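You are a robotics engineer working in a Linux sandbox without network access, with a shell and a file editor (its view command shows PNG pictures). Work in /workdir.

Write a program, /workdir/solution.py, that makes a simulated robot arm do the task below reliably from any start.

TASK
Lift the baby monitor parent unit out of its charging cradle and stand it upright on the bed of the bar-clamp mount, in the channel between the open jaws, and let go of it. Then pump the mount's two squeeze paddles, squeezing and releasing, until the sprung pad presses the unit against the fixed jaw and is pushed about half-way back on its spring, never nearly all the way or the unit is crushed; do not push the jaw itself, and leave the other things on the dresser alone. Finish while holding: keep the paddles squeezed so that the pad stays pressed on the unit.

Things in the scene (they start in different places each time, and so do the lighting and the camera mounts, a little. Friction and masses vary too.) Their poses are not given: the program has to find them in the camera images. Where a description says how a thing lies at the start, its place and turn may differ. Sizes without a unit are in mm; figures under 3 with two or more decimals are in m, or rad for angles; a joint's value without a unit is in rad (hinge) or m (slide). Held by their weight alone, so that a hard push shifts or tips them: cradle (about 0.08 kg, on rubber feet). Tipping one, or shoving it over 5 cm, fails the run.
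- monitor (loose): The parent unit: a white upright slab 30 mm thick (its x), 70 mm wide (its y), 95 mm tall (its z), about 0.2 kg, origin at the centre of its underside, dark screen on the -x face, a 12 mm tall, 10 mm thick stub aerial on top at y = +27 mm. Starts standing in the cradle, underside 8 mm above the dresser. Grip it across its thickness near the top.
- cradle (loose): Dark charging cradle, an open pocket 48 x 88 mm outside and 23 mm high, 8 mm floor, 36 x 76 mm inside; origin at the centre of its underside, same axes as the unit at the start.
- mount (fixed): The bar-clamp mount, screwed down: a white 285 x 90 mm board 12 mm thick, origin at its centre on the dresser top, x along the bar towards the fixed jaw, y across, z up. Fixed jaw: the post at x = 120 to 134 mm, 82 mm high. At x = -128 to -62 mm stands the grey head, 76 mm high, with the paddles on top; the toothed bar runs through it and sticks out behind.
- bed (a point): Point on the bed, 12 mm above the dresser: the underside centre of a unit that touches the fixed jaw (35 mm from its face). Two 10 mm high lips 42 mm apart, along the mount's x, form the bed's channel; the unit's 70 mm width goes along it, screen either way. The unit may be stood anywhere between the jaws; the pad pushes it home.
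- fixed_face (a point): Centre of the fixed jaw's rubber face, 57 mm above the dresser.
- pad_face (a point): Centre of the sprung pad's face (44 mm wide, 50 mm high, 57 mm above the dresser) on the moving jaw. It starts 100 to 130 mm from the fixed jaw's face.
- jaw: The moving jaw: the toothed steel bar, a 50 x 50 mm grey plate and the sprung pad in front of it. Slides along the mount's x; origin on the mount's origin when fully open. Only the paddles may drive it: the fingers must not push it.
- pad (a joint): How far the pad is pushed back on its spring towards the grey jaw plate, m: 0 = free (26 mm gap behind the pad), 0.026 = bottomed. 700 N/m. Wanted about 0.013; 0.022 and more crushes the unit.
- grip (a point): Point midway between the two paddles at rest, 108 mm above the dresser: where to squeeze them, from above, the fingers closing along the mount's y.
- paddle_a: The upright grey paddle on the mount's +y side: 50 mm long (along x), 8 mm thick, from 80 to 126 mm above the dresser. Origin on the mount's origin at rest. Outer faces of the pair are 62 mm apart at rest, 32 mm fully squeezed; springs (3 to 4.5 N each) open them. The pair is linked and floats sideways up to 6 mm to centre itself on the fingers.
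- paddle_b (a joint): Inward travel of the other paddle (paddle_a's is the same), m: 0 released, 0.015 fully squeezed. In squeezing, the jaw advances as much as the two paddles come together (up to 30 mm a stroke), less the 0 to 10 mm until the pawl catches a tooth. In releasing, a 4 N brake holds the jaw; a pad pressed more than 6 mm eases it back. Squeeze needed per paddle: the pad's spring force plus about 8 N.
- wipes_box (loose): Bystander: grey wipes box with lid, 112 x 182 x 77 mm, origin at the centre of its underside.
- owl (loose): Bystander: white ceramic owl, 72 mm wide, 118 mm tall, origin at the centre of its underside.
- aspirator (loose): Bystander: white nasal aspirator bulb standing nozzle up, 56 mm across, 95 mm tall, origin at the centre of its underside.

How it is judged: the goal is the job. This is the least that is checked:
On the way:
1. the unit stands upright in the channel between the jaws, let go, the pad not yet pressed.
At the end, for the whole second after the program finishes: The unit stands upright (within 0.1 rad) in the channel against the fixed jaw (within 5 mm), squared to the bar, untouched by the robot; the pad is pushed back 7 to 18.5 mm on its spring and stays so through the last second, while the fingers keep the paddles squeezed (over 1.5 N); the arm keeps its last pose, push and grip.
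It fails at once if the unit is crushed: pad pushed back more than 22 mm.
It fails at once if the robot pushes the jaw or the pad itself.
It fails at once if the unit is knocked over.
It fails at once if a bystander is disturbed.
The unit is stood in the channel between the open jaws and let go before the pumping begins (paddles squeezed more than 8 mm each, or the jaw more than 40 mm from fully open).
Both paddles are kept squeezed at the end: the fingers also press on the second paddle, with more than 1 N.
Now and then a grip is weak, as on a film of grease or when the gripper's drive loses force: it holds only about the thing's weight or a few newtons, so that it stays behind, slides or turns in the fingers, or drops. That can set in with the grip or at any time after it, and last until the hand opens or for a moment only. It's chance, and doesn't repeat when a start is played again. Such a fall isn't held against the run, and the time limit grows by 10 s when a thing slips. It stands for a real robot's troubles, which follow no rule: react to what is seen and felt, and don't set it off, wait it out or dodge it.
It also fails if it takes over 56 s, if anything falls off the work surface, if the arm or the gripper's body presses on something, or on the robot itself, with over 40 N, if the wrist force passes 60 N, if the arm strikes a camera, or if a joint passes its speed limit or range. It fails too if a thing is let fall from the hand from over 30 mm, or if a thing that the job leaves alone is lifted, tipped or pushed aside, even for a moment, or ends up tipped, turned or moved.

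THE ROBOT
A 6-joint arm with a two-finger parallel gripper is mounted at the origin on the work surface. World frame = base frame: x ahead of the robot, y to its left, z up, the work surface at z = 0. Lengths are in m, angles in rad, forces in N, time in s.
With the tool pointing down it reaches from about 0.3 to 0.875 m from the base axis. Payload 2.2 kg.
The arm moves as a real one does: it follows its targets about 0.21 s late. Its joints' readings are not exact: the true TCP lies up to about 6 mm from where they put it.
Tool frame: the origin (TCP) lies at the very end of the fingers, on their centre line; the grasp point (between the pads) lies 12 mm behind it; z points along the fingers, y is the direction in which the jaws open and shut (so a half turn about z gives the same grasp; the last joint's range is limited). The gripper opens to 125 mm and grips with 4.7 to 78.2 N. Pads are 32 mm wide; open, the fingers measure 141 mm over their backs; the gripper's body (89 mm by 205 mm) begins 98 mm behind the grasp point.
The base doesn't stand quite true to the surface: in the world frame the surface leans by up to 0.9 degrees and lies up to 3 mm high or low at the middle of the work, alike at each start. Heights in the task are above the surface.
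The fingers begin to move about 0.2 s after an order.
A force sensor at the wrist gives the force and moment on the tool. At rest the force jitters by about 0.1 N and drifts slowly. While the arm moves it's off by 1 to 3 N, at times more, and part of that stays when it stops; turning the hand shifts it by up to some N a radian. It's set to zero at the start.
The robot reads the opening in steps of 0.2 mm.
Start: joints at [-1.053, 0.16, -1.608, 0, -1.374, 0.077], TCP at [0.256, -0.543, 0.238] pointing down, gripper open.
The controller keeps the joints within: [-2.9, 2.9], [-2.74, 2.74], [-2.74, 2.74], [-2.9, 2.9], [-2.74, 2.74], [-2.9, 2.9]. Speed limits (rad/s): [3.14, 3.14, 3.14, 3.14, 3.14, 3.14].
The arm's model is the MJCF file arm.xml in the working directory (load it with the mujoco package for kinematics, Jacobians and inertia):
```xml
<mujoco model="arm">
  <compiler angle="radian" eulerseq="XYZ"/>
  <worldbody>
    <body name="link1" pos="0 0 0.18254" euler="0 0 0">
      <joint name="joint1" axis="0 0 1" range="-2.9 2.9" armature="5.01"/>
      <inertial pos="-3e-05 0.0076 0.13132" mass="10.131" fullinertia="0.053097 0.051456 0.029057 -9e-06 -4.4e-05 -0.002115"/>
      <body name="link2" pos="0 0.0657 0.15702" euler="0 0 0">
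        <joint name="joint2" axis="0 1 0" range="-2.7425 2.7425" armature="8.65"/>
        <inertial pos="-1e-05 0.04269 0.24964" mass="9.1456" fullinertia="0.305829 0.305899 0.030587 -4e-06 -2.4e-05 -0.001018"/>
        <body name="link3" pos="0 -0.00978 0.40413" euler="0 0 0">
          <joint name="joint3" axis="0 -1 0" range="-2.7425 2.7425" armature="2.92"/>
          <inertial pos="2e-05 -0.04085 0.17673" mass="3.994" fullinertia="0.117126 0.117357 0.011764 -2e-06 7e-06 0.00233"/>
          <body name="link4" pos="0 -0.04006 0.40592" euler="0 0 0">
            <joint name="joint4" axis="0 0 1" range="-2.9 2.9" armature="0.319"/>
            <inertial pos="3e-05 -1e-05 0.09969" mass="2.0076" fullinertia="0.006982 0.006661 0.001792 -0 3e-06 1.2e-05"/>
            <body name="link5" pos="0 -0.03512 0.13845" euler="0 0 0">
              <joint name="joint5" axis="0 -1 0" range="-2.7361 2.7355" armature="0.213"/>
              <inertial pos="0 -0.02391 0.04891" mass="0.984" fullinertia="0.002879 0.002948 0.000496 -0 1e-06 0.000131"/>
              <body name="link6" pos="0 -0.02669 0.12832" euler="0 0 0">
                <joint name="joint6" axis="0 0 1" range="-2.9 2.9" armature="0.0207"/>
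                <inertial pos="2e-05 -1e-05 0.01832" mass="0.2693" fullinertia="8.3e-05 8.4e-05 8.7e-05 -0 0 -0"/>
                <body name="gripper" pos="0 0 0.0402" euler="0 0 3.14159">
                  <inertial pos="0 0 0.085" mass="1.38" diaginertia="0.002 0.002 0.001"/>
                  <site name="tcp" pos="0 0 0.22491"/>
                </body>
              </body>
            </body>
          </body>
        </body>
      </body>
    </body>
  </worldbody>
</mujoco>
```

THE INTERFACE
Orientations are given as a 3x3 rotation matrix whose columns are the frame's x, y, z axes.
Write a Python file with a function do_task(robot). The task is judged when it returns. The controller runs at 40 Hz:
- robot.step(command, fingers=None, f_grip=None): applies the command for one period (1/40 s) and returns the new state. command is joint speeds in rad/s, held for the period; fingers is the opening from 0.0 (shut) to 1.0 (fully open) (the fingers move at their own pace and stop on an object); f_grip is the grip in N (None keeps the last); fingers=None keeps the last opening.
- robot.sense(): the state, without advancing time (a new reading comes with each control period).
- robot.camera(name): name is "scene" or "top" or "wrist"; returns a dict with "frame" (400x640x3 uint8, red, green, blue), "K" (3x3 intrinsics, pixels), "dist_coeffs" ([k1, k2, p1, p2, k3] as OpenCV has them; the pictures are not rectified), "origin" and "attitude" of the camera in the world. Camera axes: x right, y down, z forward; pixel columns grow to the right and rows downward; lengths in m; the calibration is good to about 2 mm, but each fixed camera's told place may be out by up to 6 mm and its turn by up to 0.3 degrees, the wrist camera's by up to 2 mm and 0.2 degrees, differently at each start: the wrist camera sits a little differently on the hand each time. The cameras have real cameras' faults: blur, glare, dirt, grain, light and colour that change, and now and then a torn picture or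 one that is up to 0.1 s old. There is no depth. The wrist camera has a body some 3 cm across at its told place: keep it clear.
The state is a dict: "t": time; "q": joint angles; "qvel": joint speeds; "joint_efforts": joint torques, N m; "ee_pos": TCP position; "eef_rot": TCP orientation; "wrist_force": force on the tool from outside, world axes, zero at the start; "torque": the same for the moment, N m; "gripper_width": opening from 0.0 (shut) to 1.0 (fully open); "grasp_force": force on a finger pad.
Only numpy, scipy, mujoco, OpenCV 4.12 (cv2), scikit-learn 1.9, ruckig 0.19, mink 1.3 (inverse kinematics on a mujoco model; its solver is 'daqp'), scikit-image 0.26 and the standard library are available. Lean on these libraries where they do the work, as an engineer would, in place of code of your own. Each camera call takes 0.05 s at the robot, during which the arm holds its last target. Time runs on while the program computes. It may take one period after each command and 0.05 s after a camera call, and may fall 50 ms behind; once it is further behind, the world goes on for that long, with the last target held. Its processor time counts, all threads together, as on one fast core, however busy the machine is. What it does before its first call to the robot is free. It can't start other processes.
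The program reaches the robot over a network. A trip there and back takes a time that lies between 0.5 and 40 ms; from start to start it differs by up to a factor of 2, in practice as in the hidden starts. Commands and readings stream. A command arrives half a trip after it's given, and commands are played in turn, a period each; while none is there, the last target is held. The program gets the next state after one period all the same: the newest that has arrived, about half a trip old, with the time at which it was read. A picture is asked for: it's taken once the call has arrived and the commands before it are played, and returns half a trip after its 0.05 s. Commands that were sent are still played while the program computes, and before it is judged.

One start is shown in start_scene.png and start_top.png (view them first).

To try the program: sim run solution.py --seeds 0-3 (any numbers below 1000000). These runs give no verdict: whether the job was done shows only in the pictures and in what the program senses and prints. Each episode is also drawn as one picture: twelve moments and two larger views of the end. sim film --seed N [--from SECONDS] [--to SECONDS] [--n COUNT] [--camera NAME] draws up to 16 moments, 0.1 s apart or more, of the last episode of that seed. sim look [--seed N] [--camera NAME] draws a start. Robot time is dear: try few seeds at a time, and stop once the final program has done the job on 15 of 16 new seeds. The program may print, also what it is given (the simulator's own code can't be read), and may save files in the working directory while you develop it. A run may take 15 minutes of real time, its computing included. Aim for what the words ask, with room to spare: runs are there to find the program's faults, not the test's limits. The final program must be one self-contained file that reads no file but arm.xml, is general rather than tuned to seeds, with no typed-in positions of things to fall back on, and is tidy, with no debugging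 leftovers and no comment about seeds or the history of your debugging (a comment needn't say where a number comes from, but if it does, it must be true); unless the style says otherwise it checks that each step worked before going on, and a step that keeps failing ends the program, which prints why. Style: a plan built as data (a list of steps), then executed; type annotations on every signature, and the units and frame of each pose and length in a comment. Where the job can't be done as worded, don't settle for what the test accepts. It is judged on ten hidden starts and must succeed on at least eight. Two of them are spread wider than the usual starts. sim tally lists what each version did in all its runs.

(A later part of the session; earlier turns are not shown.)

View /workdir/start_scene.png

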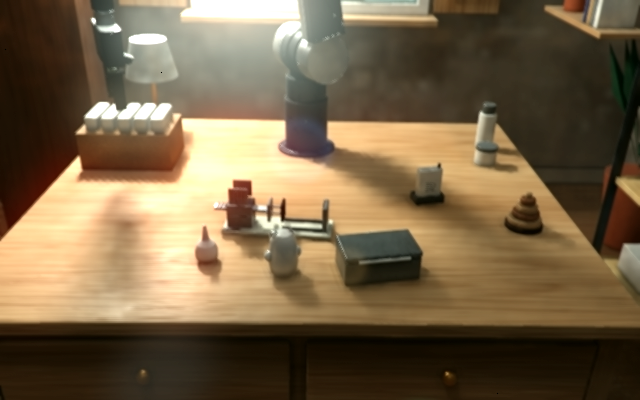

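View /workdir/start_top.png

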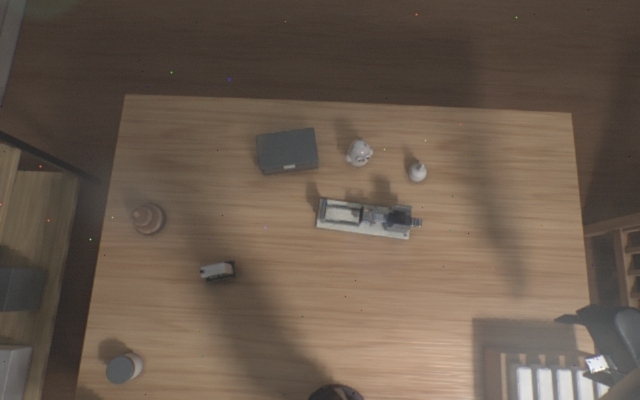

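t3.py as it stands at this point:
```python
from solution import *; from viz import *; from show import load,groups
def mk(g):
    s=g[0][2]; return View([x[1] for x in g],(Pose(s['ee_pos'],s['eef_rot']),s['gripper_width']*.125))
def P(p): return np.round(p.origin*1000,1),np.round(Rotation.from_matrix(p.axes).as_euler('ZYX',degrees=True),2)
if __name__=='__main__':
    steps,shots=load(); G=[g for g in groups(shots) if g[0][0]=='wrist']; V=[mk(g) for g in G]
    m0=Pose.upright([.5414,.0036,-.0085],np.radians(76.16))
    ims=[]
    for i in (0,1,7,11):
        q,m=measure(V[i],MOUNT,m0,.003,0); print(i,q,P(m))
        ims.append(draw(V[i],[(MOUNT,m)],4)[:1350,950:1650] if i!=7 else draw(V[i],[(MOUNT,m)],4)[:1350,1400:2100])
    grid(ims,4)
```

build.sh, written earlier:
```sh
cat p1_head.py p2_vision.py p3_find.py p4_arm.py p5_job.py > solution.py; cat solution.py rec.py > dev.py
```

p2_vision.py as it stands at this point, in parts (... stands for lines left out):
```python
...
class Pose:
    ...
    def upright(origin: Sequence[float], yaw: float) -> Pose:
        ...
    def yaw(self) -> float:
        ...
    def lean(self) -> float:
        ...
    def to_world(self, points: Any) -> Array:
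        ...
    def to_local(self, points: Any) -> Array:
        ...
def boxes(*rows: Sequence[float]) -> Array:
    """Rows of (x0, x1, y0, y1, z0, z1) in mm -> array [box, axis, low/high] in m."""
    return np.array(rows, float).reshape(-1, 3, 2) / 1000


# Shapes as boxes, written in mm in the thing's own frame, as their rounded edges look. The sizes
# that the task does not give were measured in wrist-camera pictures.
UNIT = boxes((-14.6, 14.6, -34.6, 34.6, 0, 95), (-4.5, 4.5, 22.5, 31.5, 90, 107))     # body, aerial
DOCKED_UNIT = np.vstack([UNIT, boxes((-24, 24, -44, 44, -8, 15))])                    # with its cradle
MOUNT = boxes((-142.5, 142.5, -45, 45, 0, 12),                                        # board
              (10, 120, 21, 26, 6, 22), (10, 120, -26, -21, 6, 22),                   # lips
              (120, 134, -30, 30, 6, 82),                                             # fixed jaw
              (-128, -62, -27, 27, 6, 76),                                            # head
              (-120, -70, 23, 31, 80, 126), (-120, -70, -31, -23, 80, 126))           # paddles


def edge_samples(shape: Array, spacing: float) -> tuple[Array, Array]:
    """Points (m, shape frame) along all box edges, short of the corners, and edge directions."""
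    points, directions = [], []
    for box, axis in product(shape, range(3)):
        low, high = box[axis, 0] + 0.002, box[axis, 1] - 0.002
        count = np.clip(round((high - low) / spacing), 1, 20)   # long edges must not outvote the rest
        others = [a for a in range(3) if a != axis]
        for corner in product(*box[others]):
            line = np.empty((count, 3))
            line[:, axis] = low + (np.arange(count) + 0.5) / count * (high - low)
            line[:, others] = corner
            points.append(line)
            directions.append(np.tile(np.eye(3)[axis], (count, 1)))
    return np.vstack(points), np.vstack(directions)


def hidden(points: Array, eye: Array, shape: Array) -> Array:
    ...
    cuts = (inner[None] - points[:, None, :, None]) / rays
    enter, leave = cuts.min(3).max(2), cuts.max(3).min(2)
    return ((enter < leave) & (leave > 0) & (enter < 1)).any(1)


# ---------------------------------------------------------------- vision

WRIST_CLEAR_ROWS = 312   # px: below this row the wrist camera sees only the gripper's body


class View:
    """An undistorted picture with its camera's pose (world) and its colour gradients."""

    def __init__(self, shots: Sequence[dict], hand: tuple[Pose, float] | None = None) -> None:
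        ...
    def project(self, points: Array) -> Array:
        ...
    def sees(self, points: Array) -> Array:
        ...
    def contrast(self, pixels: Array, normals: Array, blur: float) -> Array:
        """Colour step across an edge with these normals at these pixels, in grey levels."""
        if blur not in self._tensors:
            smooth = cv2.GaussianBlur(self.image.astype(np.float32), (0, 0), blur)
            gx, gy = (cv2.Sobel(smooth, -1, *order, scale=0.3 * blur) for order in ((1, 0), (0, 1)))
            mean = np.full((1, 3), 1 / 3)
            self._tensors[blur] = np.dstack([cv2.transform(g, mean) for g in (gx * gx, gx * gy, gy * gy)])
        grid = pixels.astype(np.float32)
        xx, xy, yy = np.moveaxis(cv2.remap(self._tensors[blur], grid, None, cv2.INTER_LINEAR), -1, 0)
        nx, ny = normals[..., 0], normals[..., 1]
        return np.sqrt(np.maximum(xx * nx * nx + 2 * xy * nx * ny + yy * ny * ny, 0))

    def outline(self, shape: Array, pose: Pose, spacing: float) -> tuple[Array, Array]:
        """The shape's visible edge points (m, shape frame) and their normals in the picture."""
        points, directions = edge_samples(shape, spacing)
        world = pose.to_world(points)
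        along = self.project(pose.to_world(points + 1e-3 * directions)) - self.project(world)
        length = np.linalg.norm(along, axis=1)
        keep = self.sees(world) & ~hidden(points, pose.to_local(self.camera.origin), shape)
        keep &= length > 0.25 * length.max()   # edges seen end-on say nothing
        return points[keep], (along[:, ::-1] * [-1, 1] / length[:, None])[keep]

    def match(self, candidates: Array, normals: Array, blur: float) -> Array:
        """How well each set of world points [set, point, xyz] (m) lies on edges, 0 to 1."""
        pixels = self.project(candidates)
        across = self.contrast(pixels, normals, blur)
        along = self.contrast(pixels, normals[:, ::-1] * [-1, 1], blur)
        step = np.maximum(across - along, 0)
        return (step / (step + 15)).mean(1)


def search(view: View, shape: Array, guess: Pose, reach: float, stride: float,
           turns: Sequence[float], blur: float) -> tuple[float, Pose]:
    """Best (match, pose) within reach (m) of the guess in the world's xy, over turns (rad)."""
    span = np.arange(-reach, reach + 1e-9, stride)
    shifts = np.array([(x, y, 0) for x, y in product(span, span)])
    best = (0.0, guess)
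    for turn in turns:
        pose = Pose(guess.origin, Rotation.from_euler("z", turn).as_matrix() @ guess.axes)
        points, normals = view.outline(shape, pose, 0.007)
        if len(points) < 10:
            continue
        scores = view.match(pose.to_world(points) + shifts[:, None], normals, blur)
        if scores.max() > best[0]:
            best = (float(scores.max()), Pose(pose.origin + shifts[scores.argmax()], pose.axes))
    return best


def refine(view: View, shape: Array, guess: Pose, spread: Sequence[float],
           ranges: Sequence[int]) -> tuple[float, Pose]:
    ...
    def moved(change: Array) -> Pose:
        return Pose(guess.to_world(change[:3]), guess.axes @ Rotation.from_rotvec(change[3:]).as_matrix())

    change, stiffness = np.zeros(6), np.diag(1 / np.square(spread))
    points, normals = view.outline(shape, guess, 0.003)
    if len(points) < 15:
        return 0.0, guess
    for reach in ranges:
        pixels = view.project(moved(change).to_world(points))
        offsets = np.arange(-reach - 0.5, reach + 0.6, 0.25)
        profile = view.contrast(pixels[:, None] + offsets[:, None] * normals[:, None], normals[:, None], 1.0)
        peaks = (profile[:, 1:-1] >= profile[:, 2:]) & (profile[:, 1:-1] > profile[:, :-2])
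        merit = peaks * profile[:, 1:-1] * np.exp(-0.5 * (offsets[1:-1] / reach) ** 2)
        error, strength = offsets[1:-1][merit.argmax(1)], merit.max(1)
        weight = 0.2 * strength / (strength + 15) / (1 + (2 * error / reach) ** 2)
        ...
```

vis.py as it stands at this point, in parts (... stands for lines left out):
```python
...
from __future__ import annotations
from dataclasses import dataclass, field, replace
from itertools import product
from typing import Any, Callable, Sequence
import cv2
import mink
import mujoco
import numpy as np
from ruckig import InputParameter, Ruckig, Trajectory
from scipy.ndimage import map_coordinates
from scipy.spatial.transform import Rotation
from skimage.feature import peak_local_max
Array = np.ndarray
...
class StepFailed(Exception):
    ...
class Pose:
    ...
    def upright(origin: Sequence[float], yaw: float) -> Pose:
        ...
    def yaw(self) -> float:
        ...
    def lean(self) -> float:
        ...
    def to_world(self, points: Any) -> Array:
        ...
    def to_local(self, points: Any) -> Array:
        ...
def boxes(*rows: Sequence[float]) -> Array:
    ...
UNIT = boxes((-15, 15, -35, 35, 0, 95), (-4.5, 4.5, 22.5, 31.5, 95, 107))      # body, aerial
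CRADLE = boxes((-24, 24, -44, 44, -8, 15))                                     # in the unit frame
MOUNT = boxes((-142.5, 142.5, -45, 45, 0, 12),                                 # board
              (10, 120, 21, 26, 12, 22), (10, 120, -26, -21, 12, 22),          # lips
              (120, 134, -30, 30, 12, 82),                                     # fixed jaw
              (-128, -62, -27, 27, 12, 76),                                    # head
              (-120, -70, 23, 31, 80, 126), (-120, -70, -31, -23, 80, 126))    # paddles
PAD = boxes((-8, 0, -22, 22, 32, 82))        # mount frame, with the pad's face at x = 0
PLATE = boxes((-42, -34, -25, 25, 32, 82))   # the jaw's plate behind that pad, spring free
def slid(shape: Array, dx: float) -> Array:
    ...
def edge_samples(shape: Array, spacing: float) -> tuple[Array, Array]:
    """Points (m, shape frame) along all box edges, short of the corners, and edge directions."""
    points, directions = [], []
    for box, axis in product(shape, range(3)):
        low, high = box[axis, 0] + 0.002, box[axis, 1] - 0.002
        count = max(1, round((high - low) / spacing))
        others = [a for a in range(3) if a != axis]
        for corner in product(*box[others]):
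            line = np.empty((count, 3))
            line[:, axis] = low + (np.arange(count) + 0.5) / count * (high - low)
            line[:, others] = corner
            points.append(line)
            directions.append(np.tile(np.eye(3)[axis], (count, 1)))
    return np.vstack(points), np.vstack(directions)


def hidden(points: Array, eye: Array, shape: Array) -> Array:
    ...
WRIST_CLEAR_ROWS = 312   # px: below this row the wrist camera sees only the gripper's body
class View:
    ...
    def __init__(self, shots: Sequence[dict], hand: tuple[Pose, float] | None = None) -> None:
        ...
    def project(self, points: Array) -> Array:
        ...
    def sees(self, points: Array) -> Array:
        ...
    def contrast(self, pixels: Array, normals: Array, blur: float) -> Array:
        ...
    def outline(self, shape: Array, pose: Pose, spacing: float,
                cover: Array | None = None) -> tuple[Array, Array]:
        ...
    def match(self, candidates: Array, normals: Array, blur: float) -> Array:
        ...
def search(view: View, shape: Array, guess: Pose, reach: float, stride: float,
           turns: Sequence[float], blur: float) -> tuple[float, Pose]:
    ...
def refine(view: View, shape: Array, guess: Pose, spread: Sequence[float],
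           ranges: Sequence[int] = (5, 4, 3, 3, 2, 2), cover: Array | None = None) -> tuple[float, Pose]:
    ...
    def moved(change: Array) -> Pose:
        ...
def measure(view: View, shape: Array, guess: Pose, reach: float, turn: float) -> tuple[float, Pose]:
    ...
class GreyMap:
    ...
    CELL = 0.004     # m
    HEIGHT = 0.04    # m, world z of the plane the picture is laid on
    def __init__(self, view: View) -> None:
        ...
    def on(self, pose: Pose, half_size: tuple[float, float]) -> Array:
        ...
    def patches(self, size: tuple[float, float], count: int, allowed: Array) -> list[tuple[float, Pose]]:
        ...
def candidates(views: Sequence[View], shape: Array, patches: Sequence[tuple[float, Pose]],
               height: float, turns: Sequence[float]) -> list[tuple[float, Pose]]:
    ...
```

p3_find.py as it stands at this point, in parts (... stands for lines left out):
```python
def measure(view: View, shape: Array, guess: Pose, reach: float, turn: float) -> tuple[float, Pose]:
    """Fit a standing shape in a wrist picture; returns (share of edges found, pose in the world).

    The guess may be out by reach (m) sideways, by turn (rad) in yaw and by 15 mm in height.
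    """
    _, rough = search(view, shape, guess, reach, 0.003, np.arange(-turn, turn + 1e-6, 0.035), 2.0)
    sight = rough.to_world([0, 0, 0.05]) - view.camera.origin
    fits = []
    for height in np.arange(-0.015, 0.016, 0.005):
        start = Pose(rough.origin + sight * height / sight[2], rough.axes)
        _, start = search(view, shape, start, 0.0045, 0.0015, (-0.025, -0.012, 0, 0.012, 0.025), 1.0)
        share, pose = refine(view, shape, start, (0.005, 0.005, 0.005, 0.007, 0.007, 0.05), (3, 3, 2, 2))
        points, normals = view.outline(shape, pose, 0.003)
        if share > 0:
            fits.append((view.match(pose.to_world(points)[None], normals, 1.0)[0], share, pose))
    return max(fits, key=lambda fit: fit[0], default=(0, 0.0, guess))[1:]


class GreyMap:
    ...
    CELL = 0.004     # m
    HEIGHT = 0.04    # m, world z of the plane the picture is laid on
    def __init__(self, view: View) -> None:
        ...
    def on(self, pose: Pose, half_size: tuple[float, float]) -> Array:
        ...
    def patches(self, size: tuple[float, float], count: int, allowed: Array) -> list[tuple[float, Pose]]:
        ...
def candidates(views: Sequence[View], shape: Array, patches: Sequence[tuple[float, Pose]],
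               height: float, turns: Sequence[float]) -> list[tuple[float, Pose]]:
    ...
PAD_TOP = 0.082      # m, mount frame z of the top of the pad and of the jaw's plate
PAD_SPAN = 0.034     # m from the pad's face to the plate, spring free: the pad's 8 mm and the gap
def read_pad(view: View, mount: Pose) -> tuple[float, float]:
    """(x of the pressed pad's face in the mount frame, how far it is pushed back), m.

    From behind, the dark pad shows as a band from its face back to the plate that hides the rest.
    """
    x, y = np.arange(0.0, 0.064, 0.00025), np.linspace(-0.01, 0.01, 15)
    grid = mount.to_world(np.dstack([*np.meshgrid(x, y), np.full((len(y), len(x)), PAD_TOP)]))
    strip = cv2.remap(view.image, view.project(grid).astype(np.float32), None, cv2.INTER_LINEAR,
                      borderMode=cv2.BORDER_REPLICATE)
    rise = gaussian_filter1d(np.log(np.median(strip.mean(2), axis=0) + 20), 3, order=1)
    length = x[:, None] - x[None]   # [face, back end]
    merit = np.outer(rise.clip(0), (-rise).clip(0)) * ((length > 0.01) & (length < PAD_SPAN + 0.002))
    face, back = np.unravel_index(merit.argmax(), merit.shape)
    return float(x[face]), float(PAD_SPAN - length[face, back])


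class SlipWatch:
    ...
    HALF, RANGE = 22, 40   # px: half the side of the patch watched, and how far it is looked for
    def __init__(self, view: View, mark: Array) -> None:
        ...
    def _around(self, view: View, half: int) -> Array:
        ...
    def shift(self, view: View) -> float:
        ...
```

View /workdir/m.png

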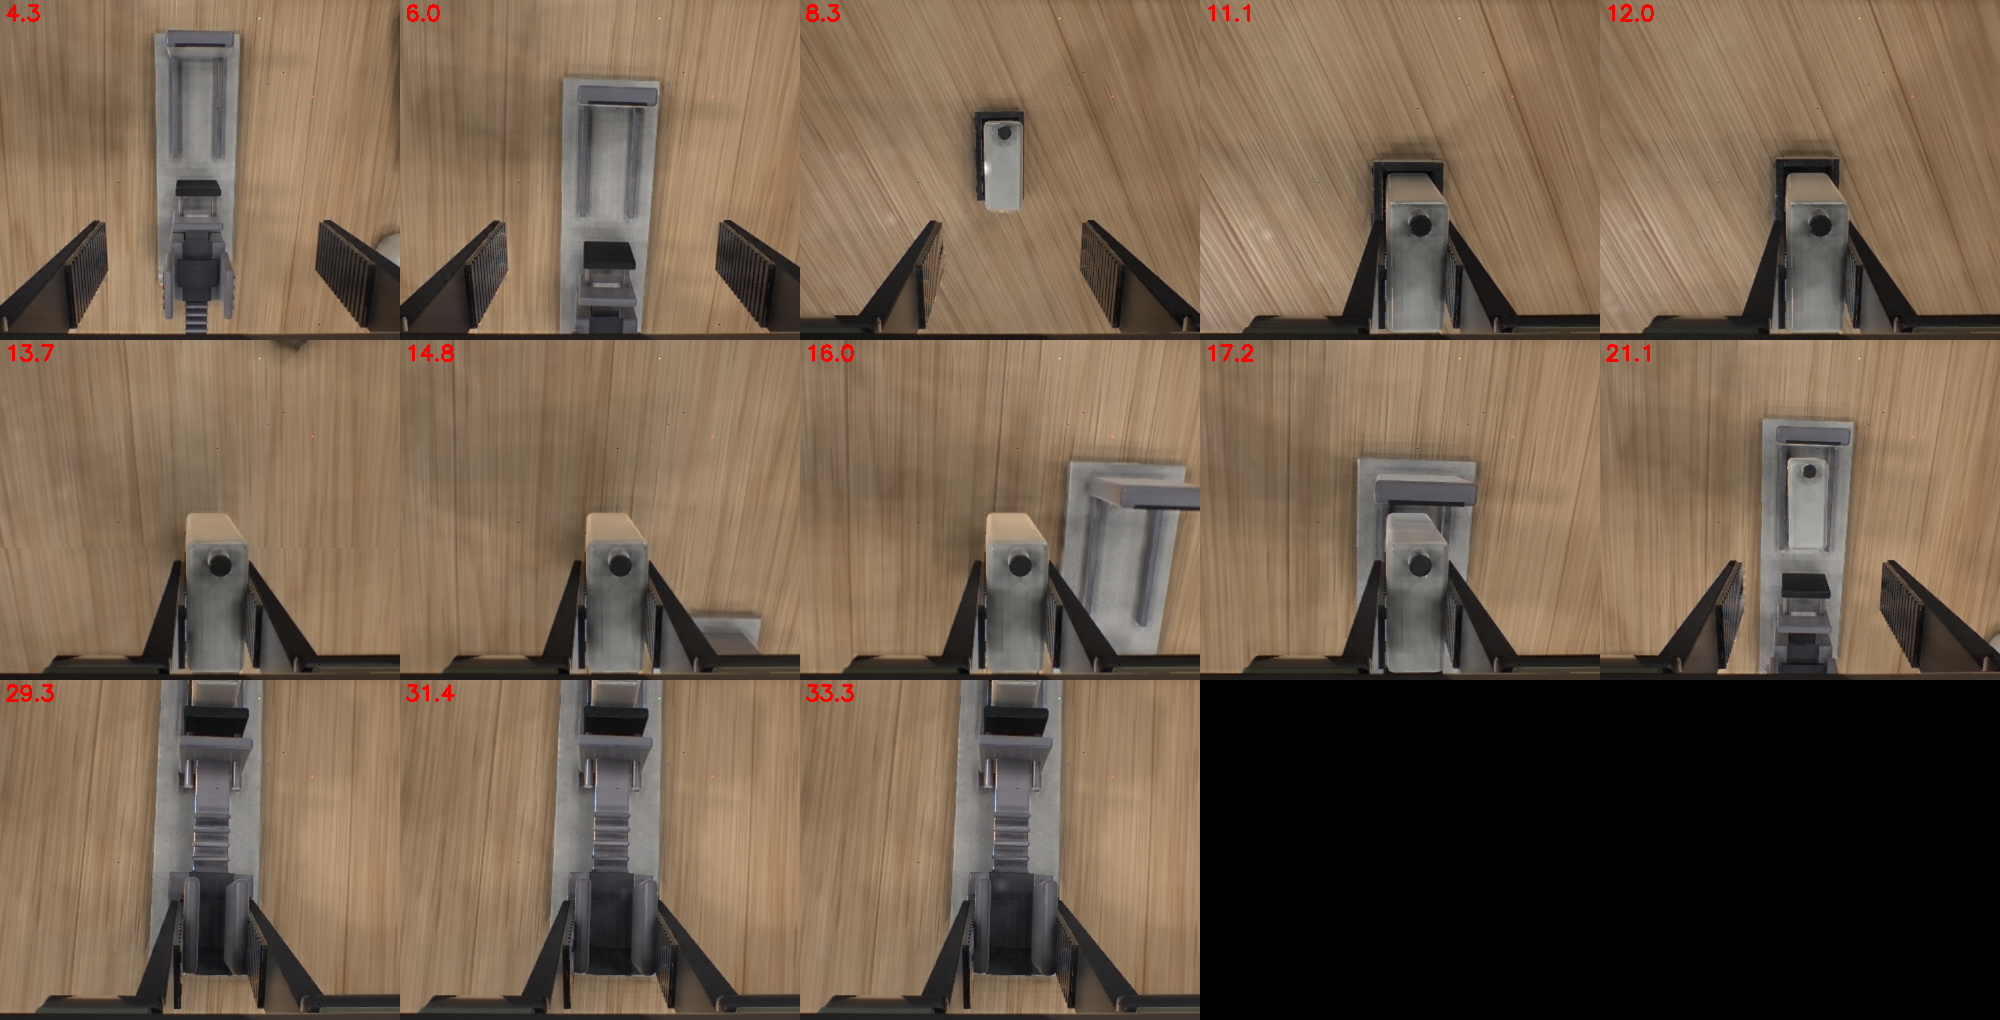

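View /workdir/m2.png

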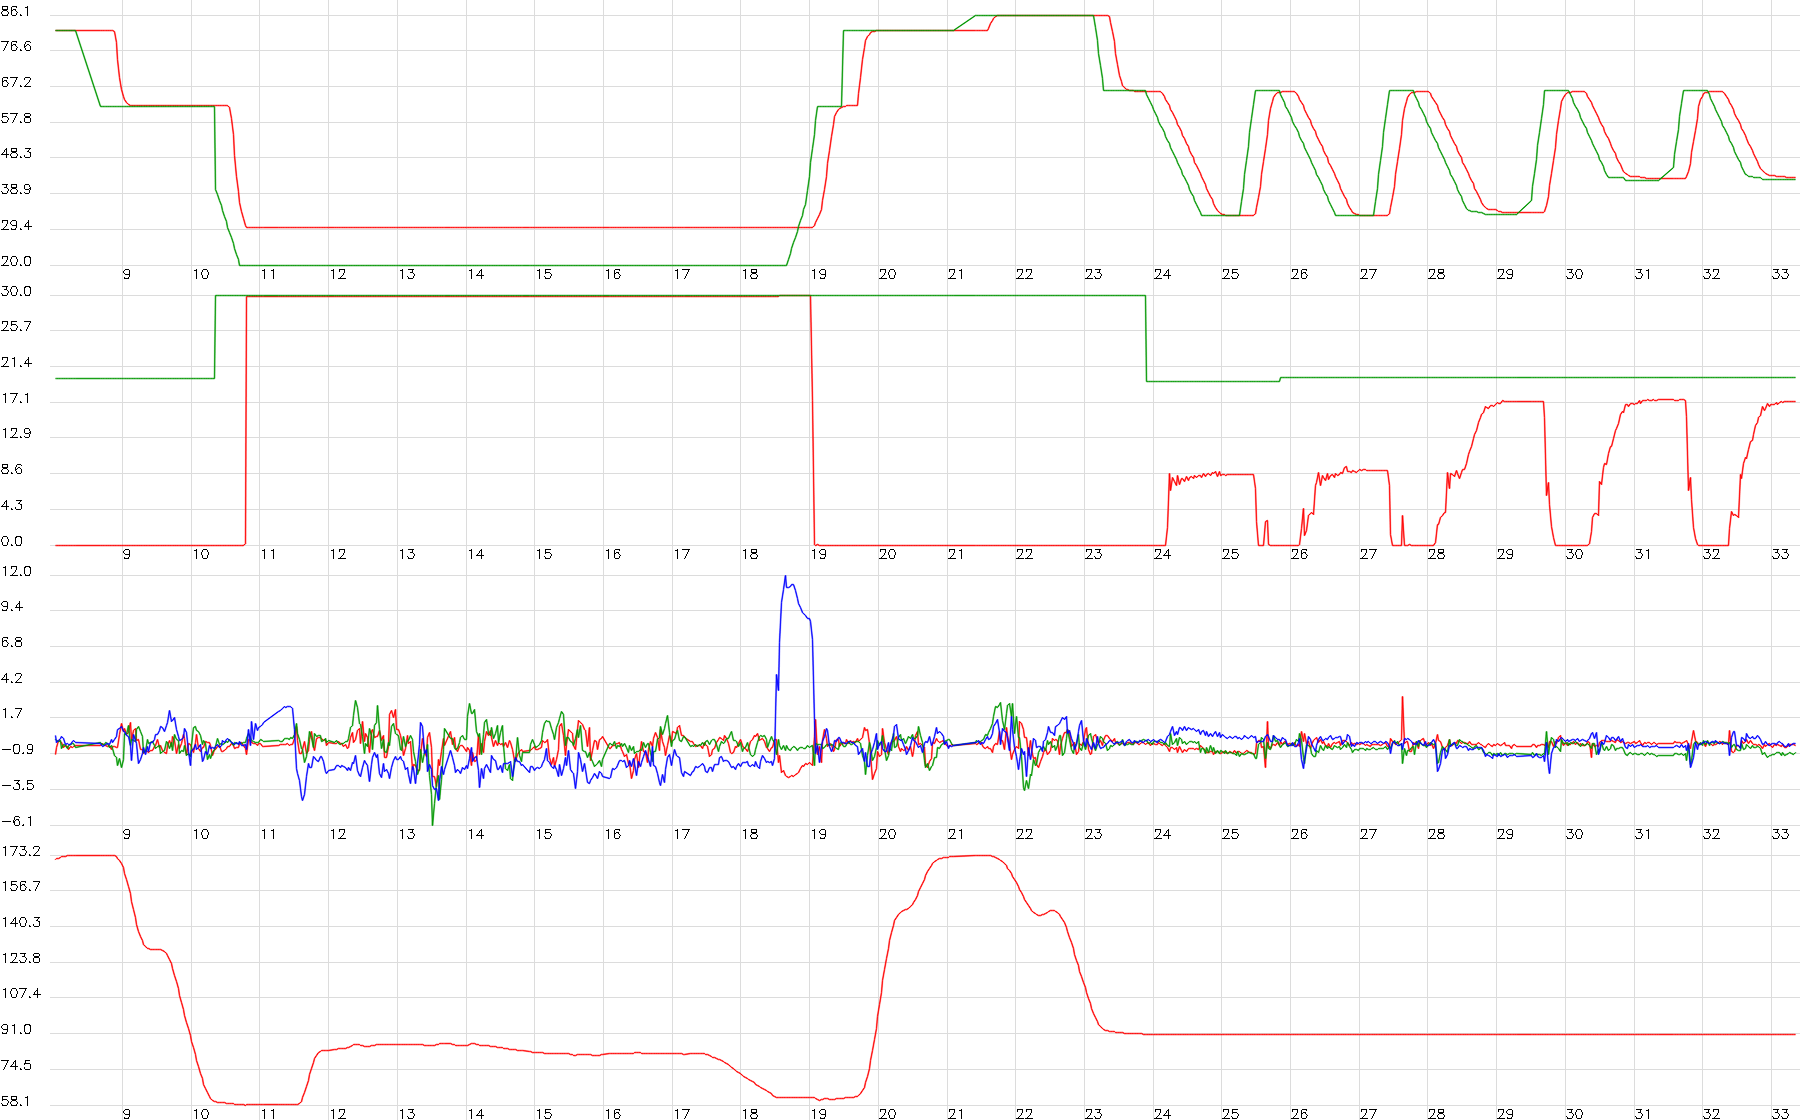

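```bash
cd /workdir; cat > t6.py <<'E'
from t3 import *
import sys,time
def runs():
    for f in sorted(glob.glob('data/run_*')):
        steps,shots=load(f); G=groups(shots)
        yield f,steps,[View([x[1] for x in g]) for g in G[:2]],[g for g in G if g[0][0]=='wrist']
def coarse_m(vs):
    g=GreyMap(vs[0]); return candidates(vs,MOUNT,g.patches((.3,.095),2,g.in_reach),0,(-.05,0,.05,np.pi-.05,np.pi,np.pi+.05))[0][1]
if __name__=='__main__':
  ims=[]
  for f,steps,vs,W in runs():
    m=coarse_m(vs); v0,v1=mk(W[0]),mk(W[1])
    q0,a=measure(v0,MOUNT,m,.024,.105); q1,b=measure(v1,MOUNT,a,.003,0)
    print(f[-10:-4],round(q0,2),round(q1,2),P(a),(a.to_local(b.to_world((.073,0,.012)))*1000-(73,0,12)).round(1),P(b)[1])
    ims+= [draw(v0,[(MOUNT,a)],2.5)[30:850,640:960],draw(v1,[(MOUNT,b)],2.5)[30:850,640:960]]
  grid(ims[:14],7)
E
python t6.py
```

View /workdir/m.png

```text
911479 0.69 0.73 (array([541.3,   2.2,  -3.7]), array([76.57, -0.14,  0.34])) [ 0.6 -0.9  2.1] [75.91 -0.44  0.5 ]
304628 0.7 0.79 (array([481.5, -83.3,  -4.7]), array([ 7.853e+01, -2.000e-02,  3.300e-01])) [ 0.6 -0.1 -3.9] [78.18 -0.34  0.46]
305117 0.75 0.79 (array([558.1,  89. ,  -1.9]), array([1.0329e+02, 1.0000e-02, 3.2000e-01])) [ 3.4 -0.3 -6.9] [102.94   0.     0.4 ]
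415812 0.8 0.92 (array([523.4, -71. ,  -3. ]), array([87.  , -0.09,  0.57])) [ 0.2 -0.5 -5.8] [86.44 -0.43  0.7 ]
417029 0.77 0.81 (array([504.2, -69.6,  -7.2]), array([7.832e+01, 5.000e-02, 4.200e-01])) [ 0.7 -0.4 -0.3] [77.88 -0.23  0.46]
420350 0.7 0.81 (array([492.6, -65.7,  -6. ]), array([ 8.417e+01, -1.000e-02,  3.800e-01])) [ 3.1 -0.3 -4.4] [8.38e+01 4.00e-02 5.10e-01]
422696 0.53 0.57 (array([ 512.9, -142.4,    0.8]), array([9.434e+01, 6.000e-02, 1.300e-01])) [  1.6  -2.  -16. ] [ 9.506e+01 -7.000e-02  1.500e-01]
```

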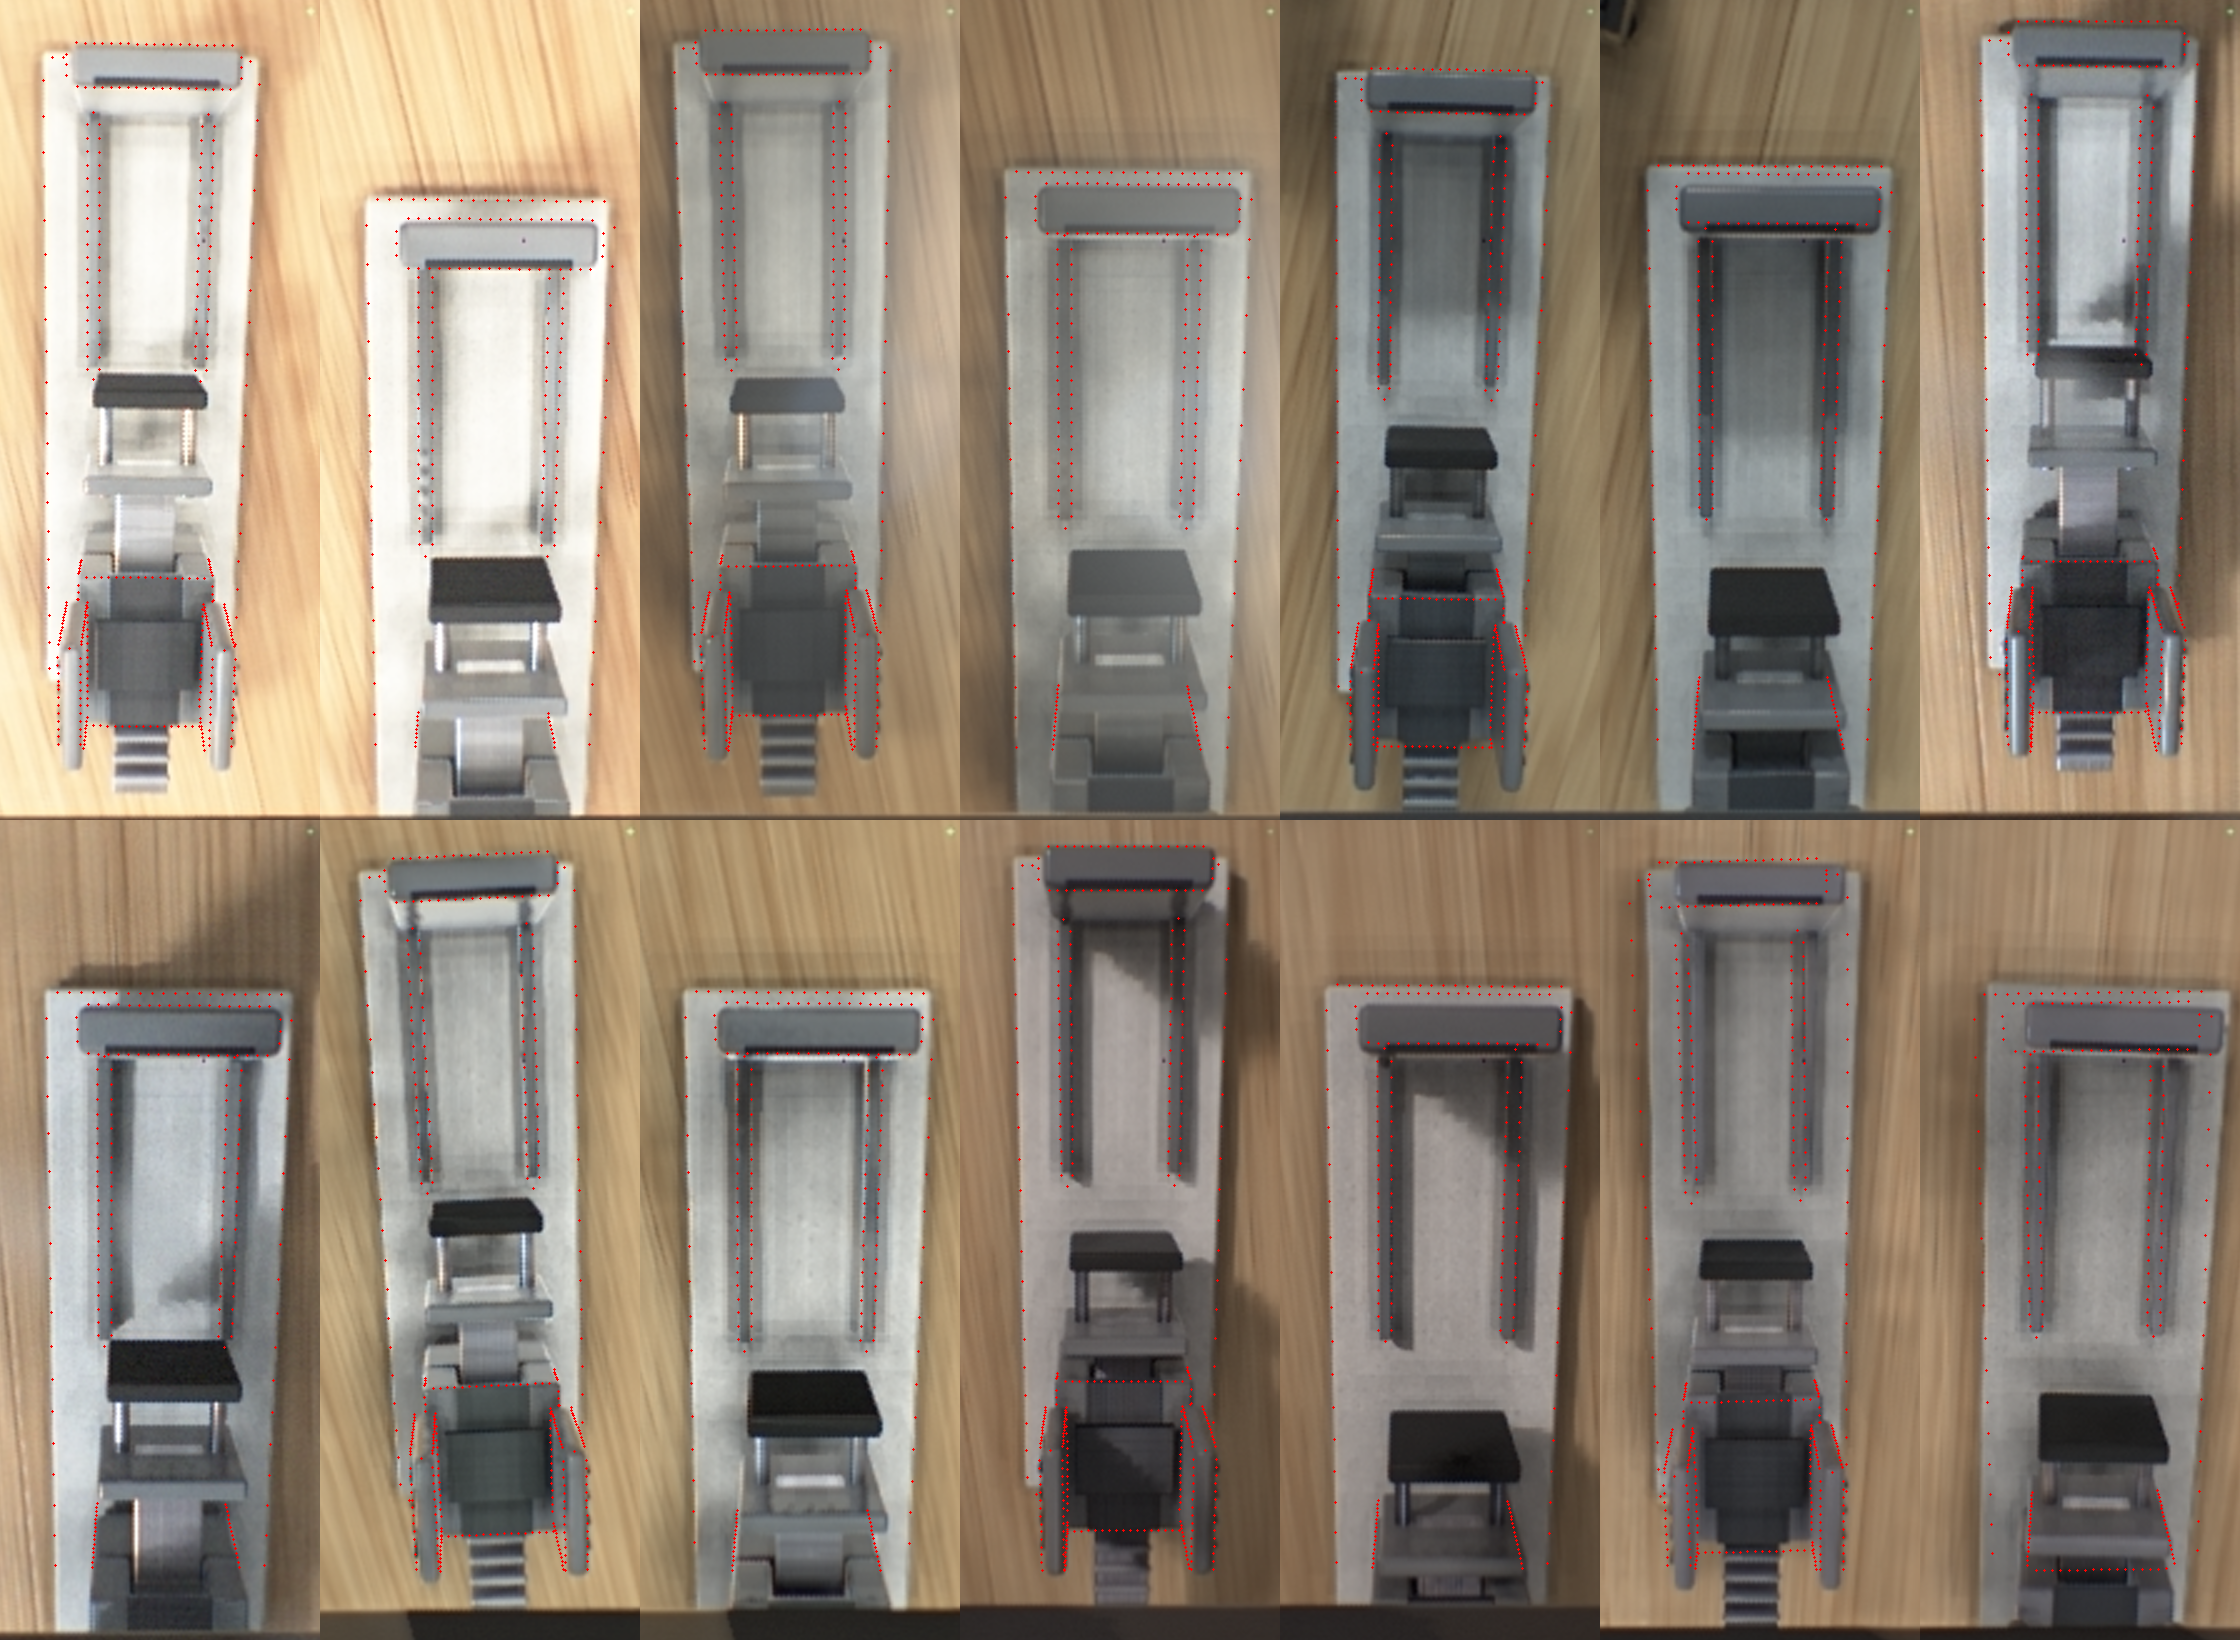

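```bash
cd /workdir; python - <<'E'
s=open('p2_vision.py').read()
s=s.replace("count = np.clip(round((high - low) / spacing), 1, 20)   # long edges must not outvote the rest","count = max(1, round((high - low) / spacing))")
s=s.replace('''            smooth = cv2.GaussianBlur(self.image.astype(np.float32), (0, 0), blur)
''','''            smooth = cv2.GaussianBlur(cv2.transform(self.image.astype(np.float32), EDGE_CHANNELS), (0, 0), blur)
''').replace('''            mean = np.full((1, 3), 1 / 3)
            self._tensors[blur] = np.dstack([cv2.transform(g, mean) for g in (gx * gx, gx * gy, gy * gy)])''','''            self._tensors[blur] = np.dstack([g[..., 0] + g[..., 1] for g in (gx * gx, gx * gy, gy * gy)])''')
s=s.replace("WRIST_CLEAR_ROWS = 312 ","EDGE_CHANNELS = np.array([[0.3, 0.5, 0.2], [1.3, 0, -1.3]])   # brightness, and redness: wood against grey\nEDGE_SCALE = 30          # grey levels of a step that counts as half an edge\nWRIST_CLEAR_ROWS = 312 ")
s=s.replace("(step + 15)","(step + EDGE_SCALE)").replace("(strength + 15)","(strength + EDGE_SCALE)")
s=s.replace("        keep &= length > 0.25 * length.max()   # edges seen end-on say nothing\n","        keep &= np.diff(np.floor(np.cumsum(length / length.max())), prepend=0) > 0   # even out foreshortening\n")
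s=s.replace("(10, 120, 21, 26, 6, 22), (10, 120, -26, -21, 6, 22),    ","(10, 120, 21, 26, 6, 22), (10, 120, -26, -21, 6, 22),    ")
s=s.replace("view.outline(shape, pose, 0.007)","view.outline(shape, pose, 0.005)")
s=s.replace("(120, 134, -30, 30, 6, 82),       ","(120, 133.3, -29.5, 29.5, 6, 82), ")
open('p2_vision.py','w').write(s)
E
sh build.sh; cat > t7.py <<'E'
from t6 import *
rng=np.random.default_rng(0)
def jig(p,r,a): return Pose.upright(p.origin+[*rng.uniform(-r,r,2),0],p.yaw+rng.uniform(-a,a))
if __name__=='__main__':
  for f,steps,vs,W in runs():
    m=coarse_m(vs); v0,v1=mk(W[0]),mk(W[1]); R=[]; t=time.time()
    q0,ref=measure(v0,MOUNT,m,.024,.105); t=time.time()-t
    for k in range(5):
        q0,a=measure(v0,MOUNT,jig(m,.008,.04),.024,.105); q1,b=measure(v1,MOUNT,a,.003,0)
        R.append([q0,q1,*(ref.to_local(a.to_world((.073,0,.012)))*1000-(73,0,12)),*(ref.to_local(b.to_world((.073,0,.012)))*1000-(73,0,12)),np.degrees(a.yaw-ref.yaw),np.degrees(b.yaw-ref.yaw)])
    R=np.array(R); print(f[-10:-4],round(t,2),P(ref)[0],P(ref)[1][0],R.mean(0).round(2),np.ptp(R,axis=0)[2:].round(1))
E
python t7.py
```

```text
911479 0.35 [541.    2.3  -2.8] 76.47 [ 0.83  0.84  0.14  0.04 -0.78  0.76 -0.56 -2.38 -0.05 -0.33] [0.4 0.1 1.7 0.2 0.  2.6 0.1 0. ]
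304628 0.35 [481.1 -82.9  -5.2] 78.51 [ 0.8   0.85  0.05  0.   -0.24  0.46 -0.18 -2.32 -0.   -0.33] [0.2 0.  1.2 0.1 0.  1.2 0.  0. ]
305117 0.34 [557.6  89.8  -5.8] 103.2 [ 0.78  0.86 -0.08 -0.01  0.29  0.64 -0.35 -3.04  0.02 -0.28] [0.1 0.  0.4 0.5 0.  1.4 0.  0. ]
415812 0.33 [523.  -71.2  -3.7] 86.77 [ 0.84  0.96 -0.   -0.01  0.01  0.52 -0.37 -1.78  0.   -0.29] [0.3 0.  0.3 0.  0.  0.1 0.  0. ]
417029 0.34 [503.8 -69.5  -5.3] 78.27 [ 0.82  0.94 -0.08 -0.01  0.34  0.81 -0.52 -2.04  0.01 -0.29] [0.1 0.  0.4 0.2 0.  0.9 0.  0. ]
420350 0.4 [492.4 -65.2  -6.1] 84.03 [ 0.8   0.88  0.07  0.   -0.15  0.48 -0.22 -2.34  0.   -0.3 ] [0.2 0.  0.3 0.  0.  0.  0.1 0. ]
422696 0.39 [ 515.1 -141.    -3.7] 92.66 [ 0.72  0.78  0.13  0.07 -1.15  0.63 -0.07 -4.26  0.01 -0.27] [0.2 0.  1.2 0.3 0.1 3.1 0.1 0. ]
```

```bash
cd /workdir; python - <<'E'
s=open('p3_find.py').read()
s=s.replace("np.log(np.median(strip.mean(2), axis=0) + 20)","np.median(strip.mean(2), axis=0)")
s=s.replace('''def measure(view: View, shape: Array, guess: Pose, reach: float, turn: float) -> tuple[float, Pose]:''','''def measure(view: View, shape: Array, guess: Pose, reach: float, turn: float,
            rise: float = 0.015) -> tuple[float, Pose]:''').replace("by turn (rad) in yaw and by 15 mm in height.","by turn (rad) in yaw and by rise (m) in height.").replace("np.arange(-0.015, 0.016, 0.005)","np.arange(-rise, rise + 1e-6, 0.005)")
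open('p3_find.py','w').write(s)
E
sh build.sh; cat > t8.py <<'E'
from t7 import *
ims=[]
for f,steps,vs,W in list(runs())[1:]:
    m=coarse_m(vs); q,m=measure(mk(W[0]),MOUNT,m,.024,.105); m=Pose.upright(m.origin-[0,0,.001],m.yaw)
    v=mk(W[2]); tool=v.hand[0]; g=Pose.upright(tool.to_world((.035,0,0))*[1,1,0]+[0,0,.008],tool.yaw-np.pi/2)
    R=[]
    for k in range(5):
        q,u=measure(v,DOCKED_UNIT,jig(g,.006,.08),.024,.21); R.append([q,*u.origin*1000,np.degrees(u.yaw)])
    print(f[-10:-4],'mount z',round(m.origin[2]*1000,1),np.mean(R,0).round(2),np.ptp(R,axis=0).round(1))
    ims.append(draw(v,[(DOCKED_UNIT,u)],4)[380:980,1120:1440])
    i=[k for k,w in enumerate(W) if k>4 and w[0][2]['ee_pos'][2]>.15][0]; v=mk(W[i])
    g=Pose.upright(m.to_world((.073,0,.012)),m.yaw-np.pi/2); R=[]
    for k in range(5):
        q,u=measure(v,UNIT,jig(g,.006,.08),.024,.21,0); R.append([q,*m.to_local(u.origin)*1000,np.degrees(u.yaw-g.yaw)])
    print('    in channel',np.mean(R,0).round(2),np.ptp(R,axis=0).round(1),'pad',np.round(np.array(read_pad(mk(W[-1]),m))*1000,1),round(W[-1][0][2]['grasp_force'],1))
    ims.append(draw(v,[(UNIT,u)],4)[380:980,1120:1440])
    F=np.array([s[3]['wrist_force'][2] for s in steps]); z=np.array([s[3]['ee_pos'][2] for s in steps]); h=np.array([s[3]['grasp_force']>25 for s in steps])&(z>.074)
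    Fc=F[h]; print('    Fz carry',Fc.mean().round(2),[ (np.convolve(Fc,np.ones(n)/n,'valid').max()-Fc.mean()).round(2) for n in (4,6,8)],'empty',F[np.where(h)[0][0]-60:np.where(h)[0][0]-35].mean().round(2))
grid(ims,6)
E
python t8.py
```

View /workdir/m.png

```text
304628 mount z -6.2 [  0.9  512.06 331.94   2.11  18.9 ] [0.  0.3 0.6 6.9 0.1]
    in channel [ 0.65 72.44 -2.57  8.75 -0.56] [0.1 0.2 0.5 1.  1.7] pad [52.5 12.5] 16.6
    Fz carry -1.63 [np.float64(1.32), np.float64(1.09), np.float64(1.0)] empty -0.38
305117 mount z -6.8 [  0.9  443.99 301.46  -2.71  -1.46] [0.1 0.  0.1 0.3 0.2]
    in channel [ 0.91 76.76 -1.12 10.84 -0.14] [0.  0.1 0.  0.1 0.1] pad [45.8 -0.3] 0.0
    Fz carry -1.81 [np.float64(1.46), np.float64(1.31), np.float64(1.06)] empty 0.16
415812 mount z -4.7 [ 7.8000e-01  4.7716e+02  2.4867e+02 -1.2900e+00  3.2000e-01] [0.1 0.1 0.4 3.5 0.3]
    in channel [ 0.64 72.69 -2.59 11.11 -0.7 ] [0.1 0.2 0.9 1.1 1.9] pad [52. 12.] 17.1
    Fz carry -2.41 [np.float64(1.33), np.float64(1.1), np.float64(0.83)] empty 0.02
417029 mount z -6.3 [  0.89 554.06 202.57  -1.77  16.13] [0.  0.1 0.  0.1 0.1]
    in channel [ 0.81 74.9  -3.35 13.2   0.55] [0.1 0.1 0.1 0.5 0.6] pad [52.5 13.8] 17.2
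    Fz carry -2.61 [np.float64(1.64), np.float64(1.39), np.float64(1.18)] empty 0.14
420350 mount z -7.1 [  0.78 371.86 251.08  -2.92  26.39] [0.  0.1 0.1 0.3 0.1]
    in channel [ 0.86 75.39 -2.36  7.47 -0.25] [0.1 0.2 0.1 0.4 0.2] pad [53.2 13.5] 17.3
    Fz carry -2.67 [np.float64(1.92), np.float64(1.62), np.float64(1.37)] empty 0.06
422696 mount z -4.7 [  0.82 537.69 360.18   3.65 -24.45] [0.  0.2 0.2 0.4 0.1]
    in channel [ 0.82 74.01  1.39 13.93  1.44] [0.  0.6 0.  2.7 0.6] pad [51.  13.7] 17.2
    Fz carry -1.83 [np.float64(2.13), np.float64(1.66), np.float64(1.21)] empty -0.39
```

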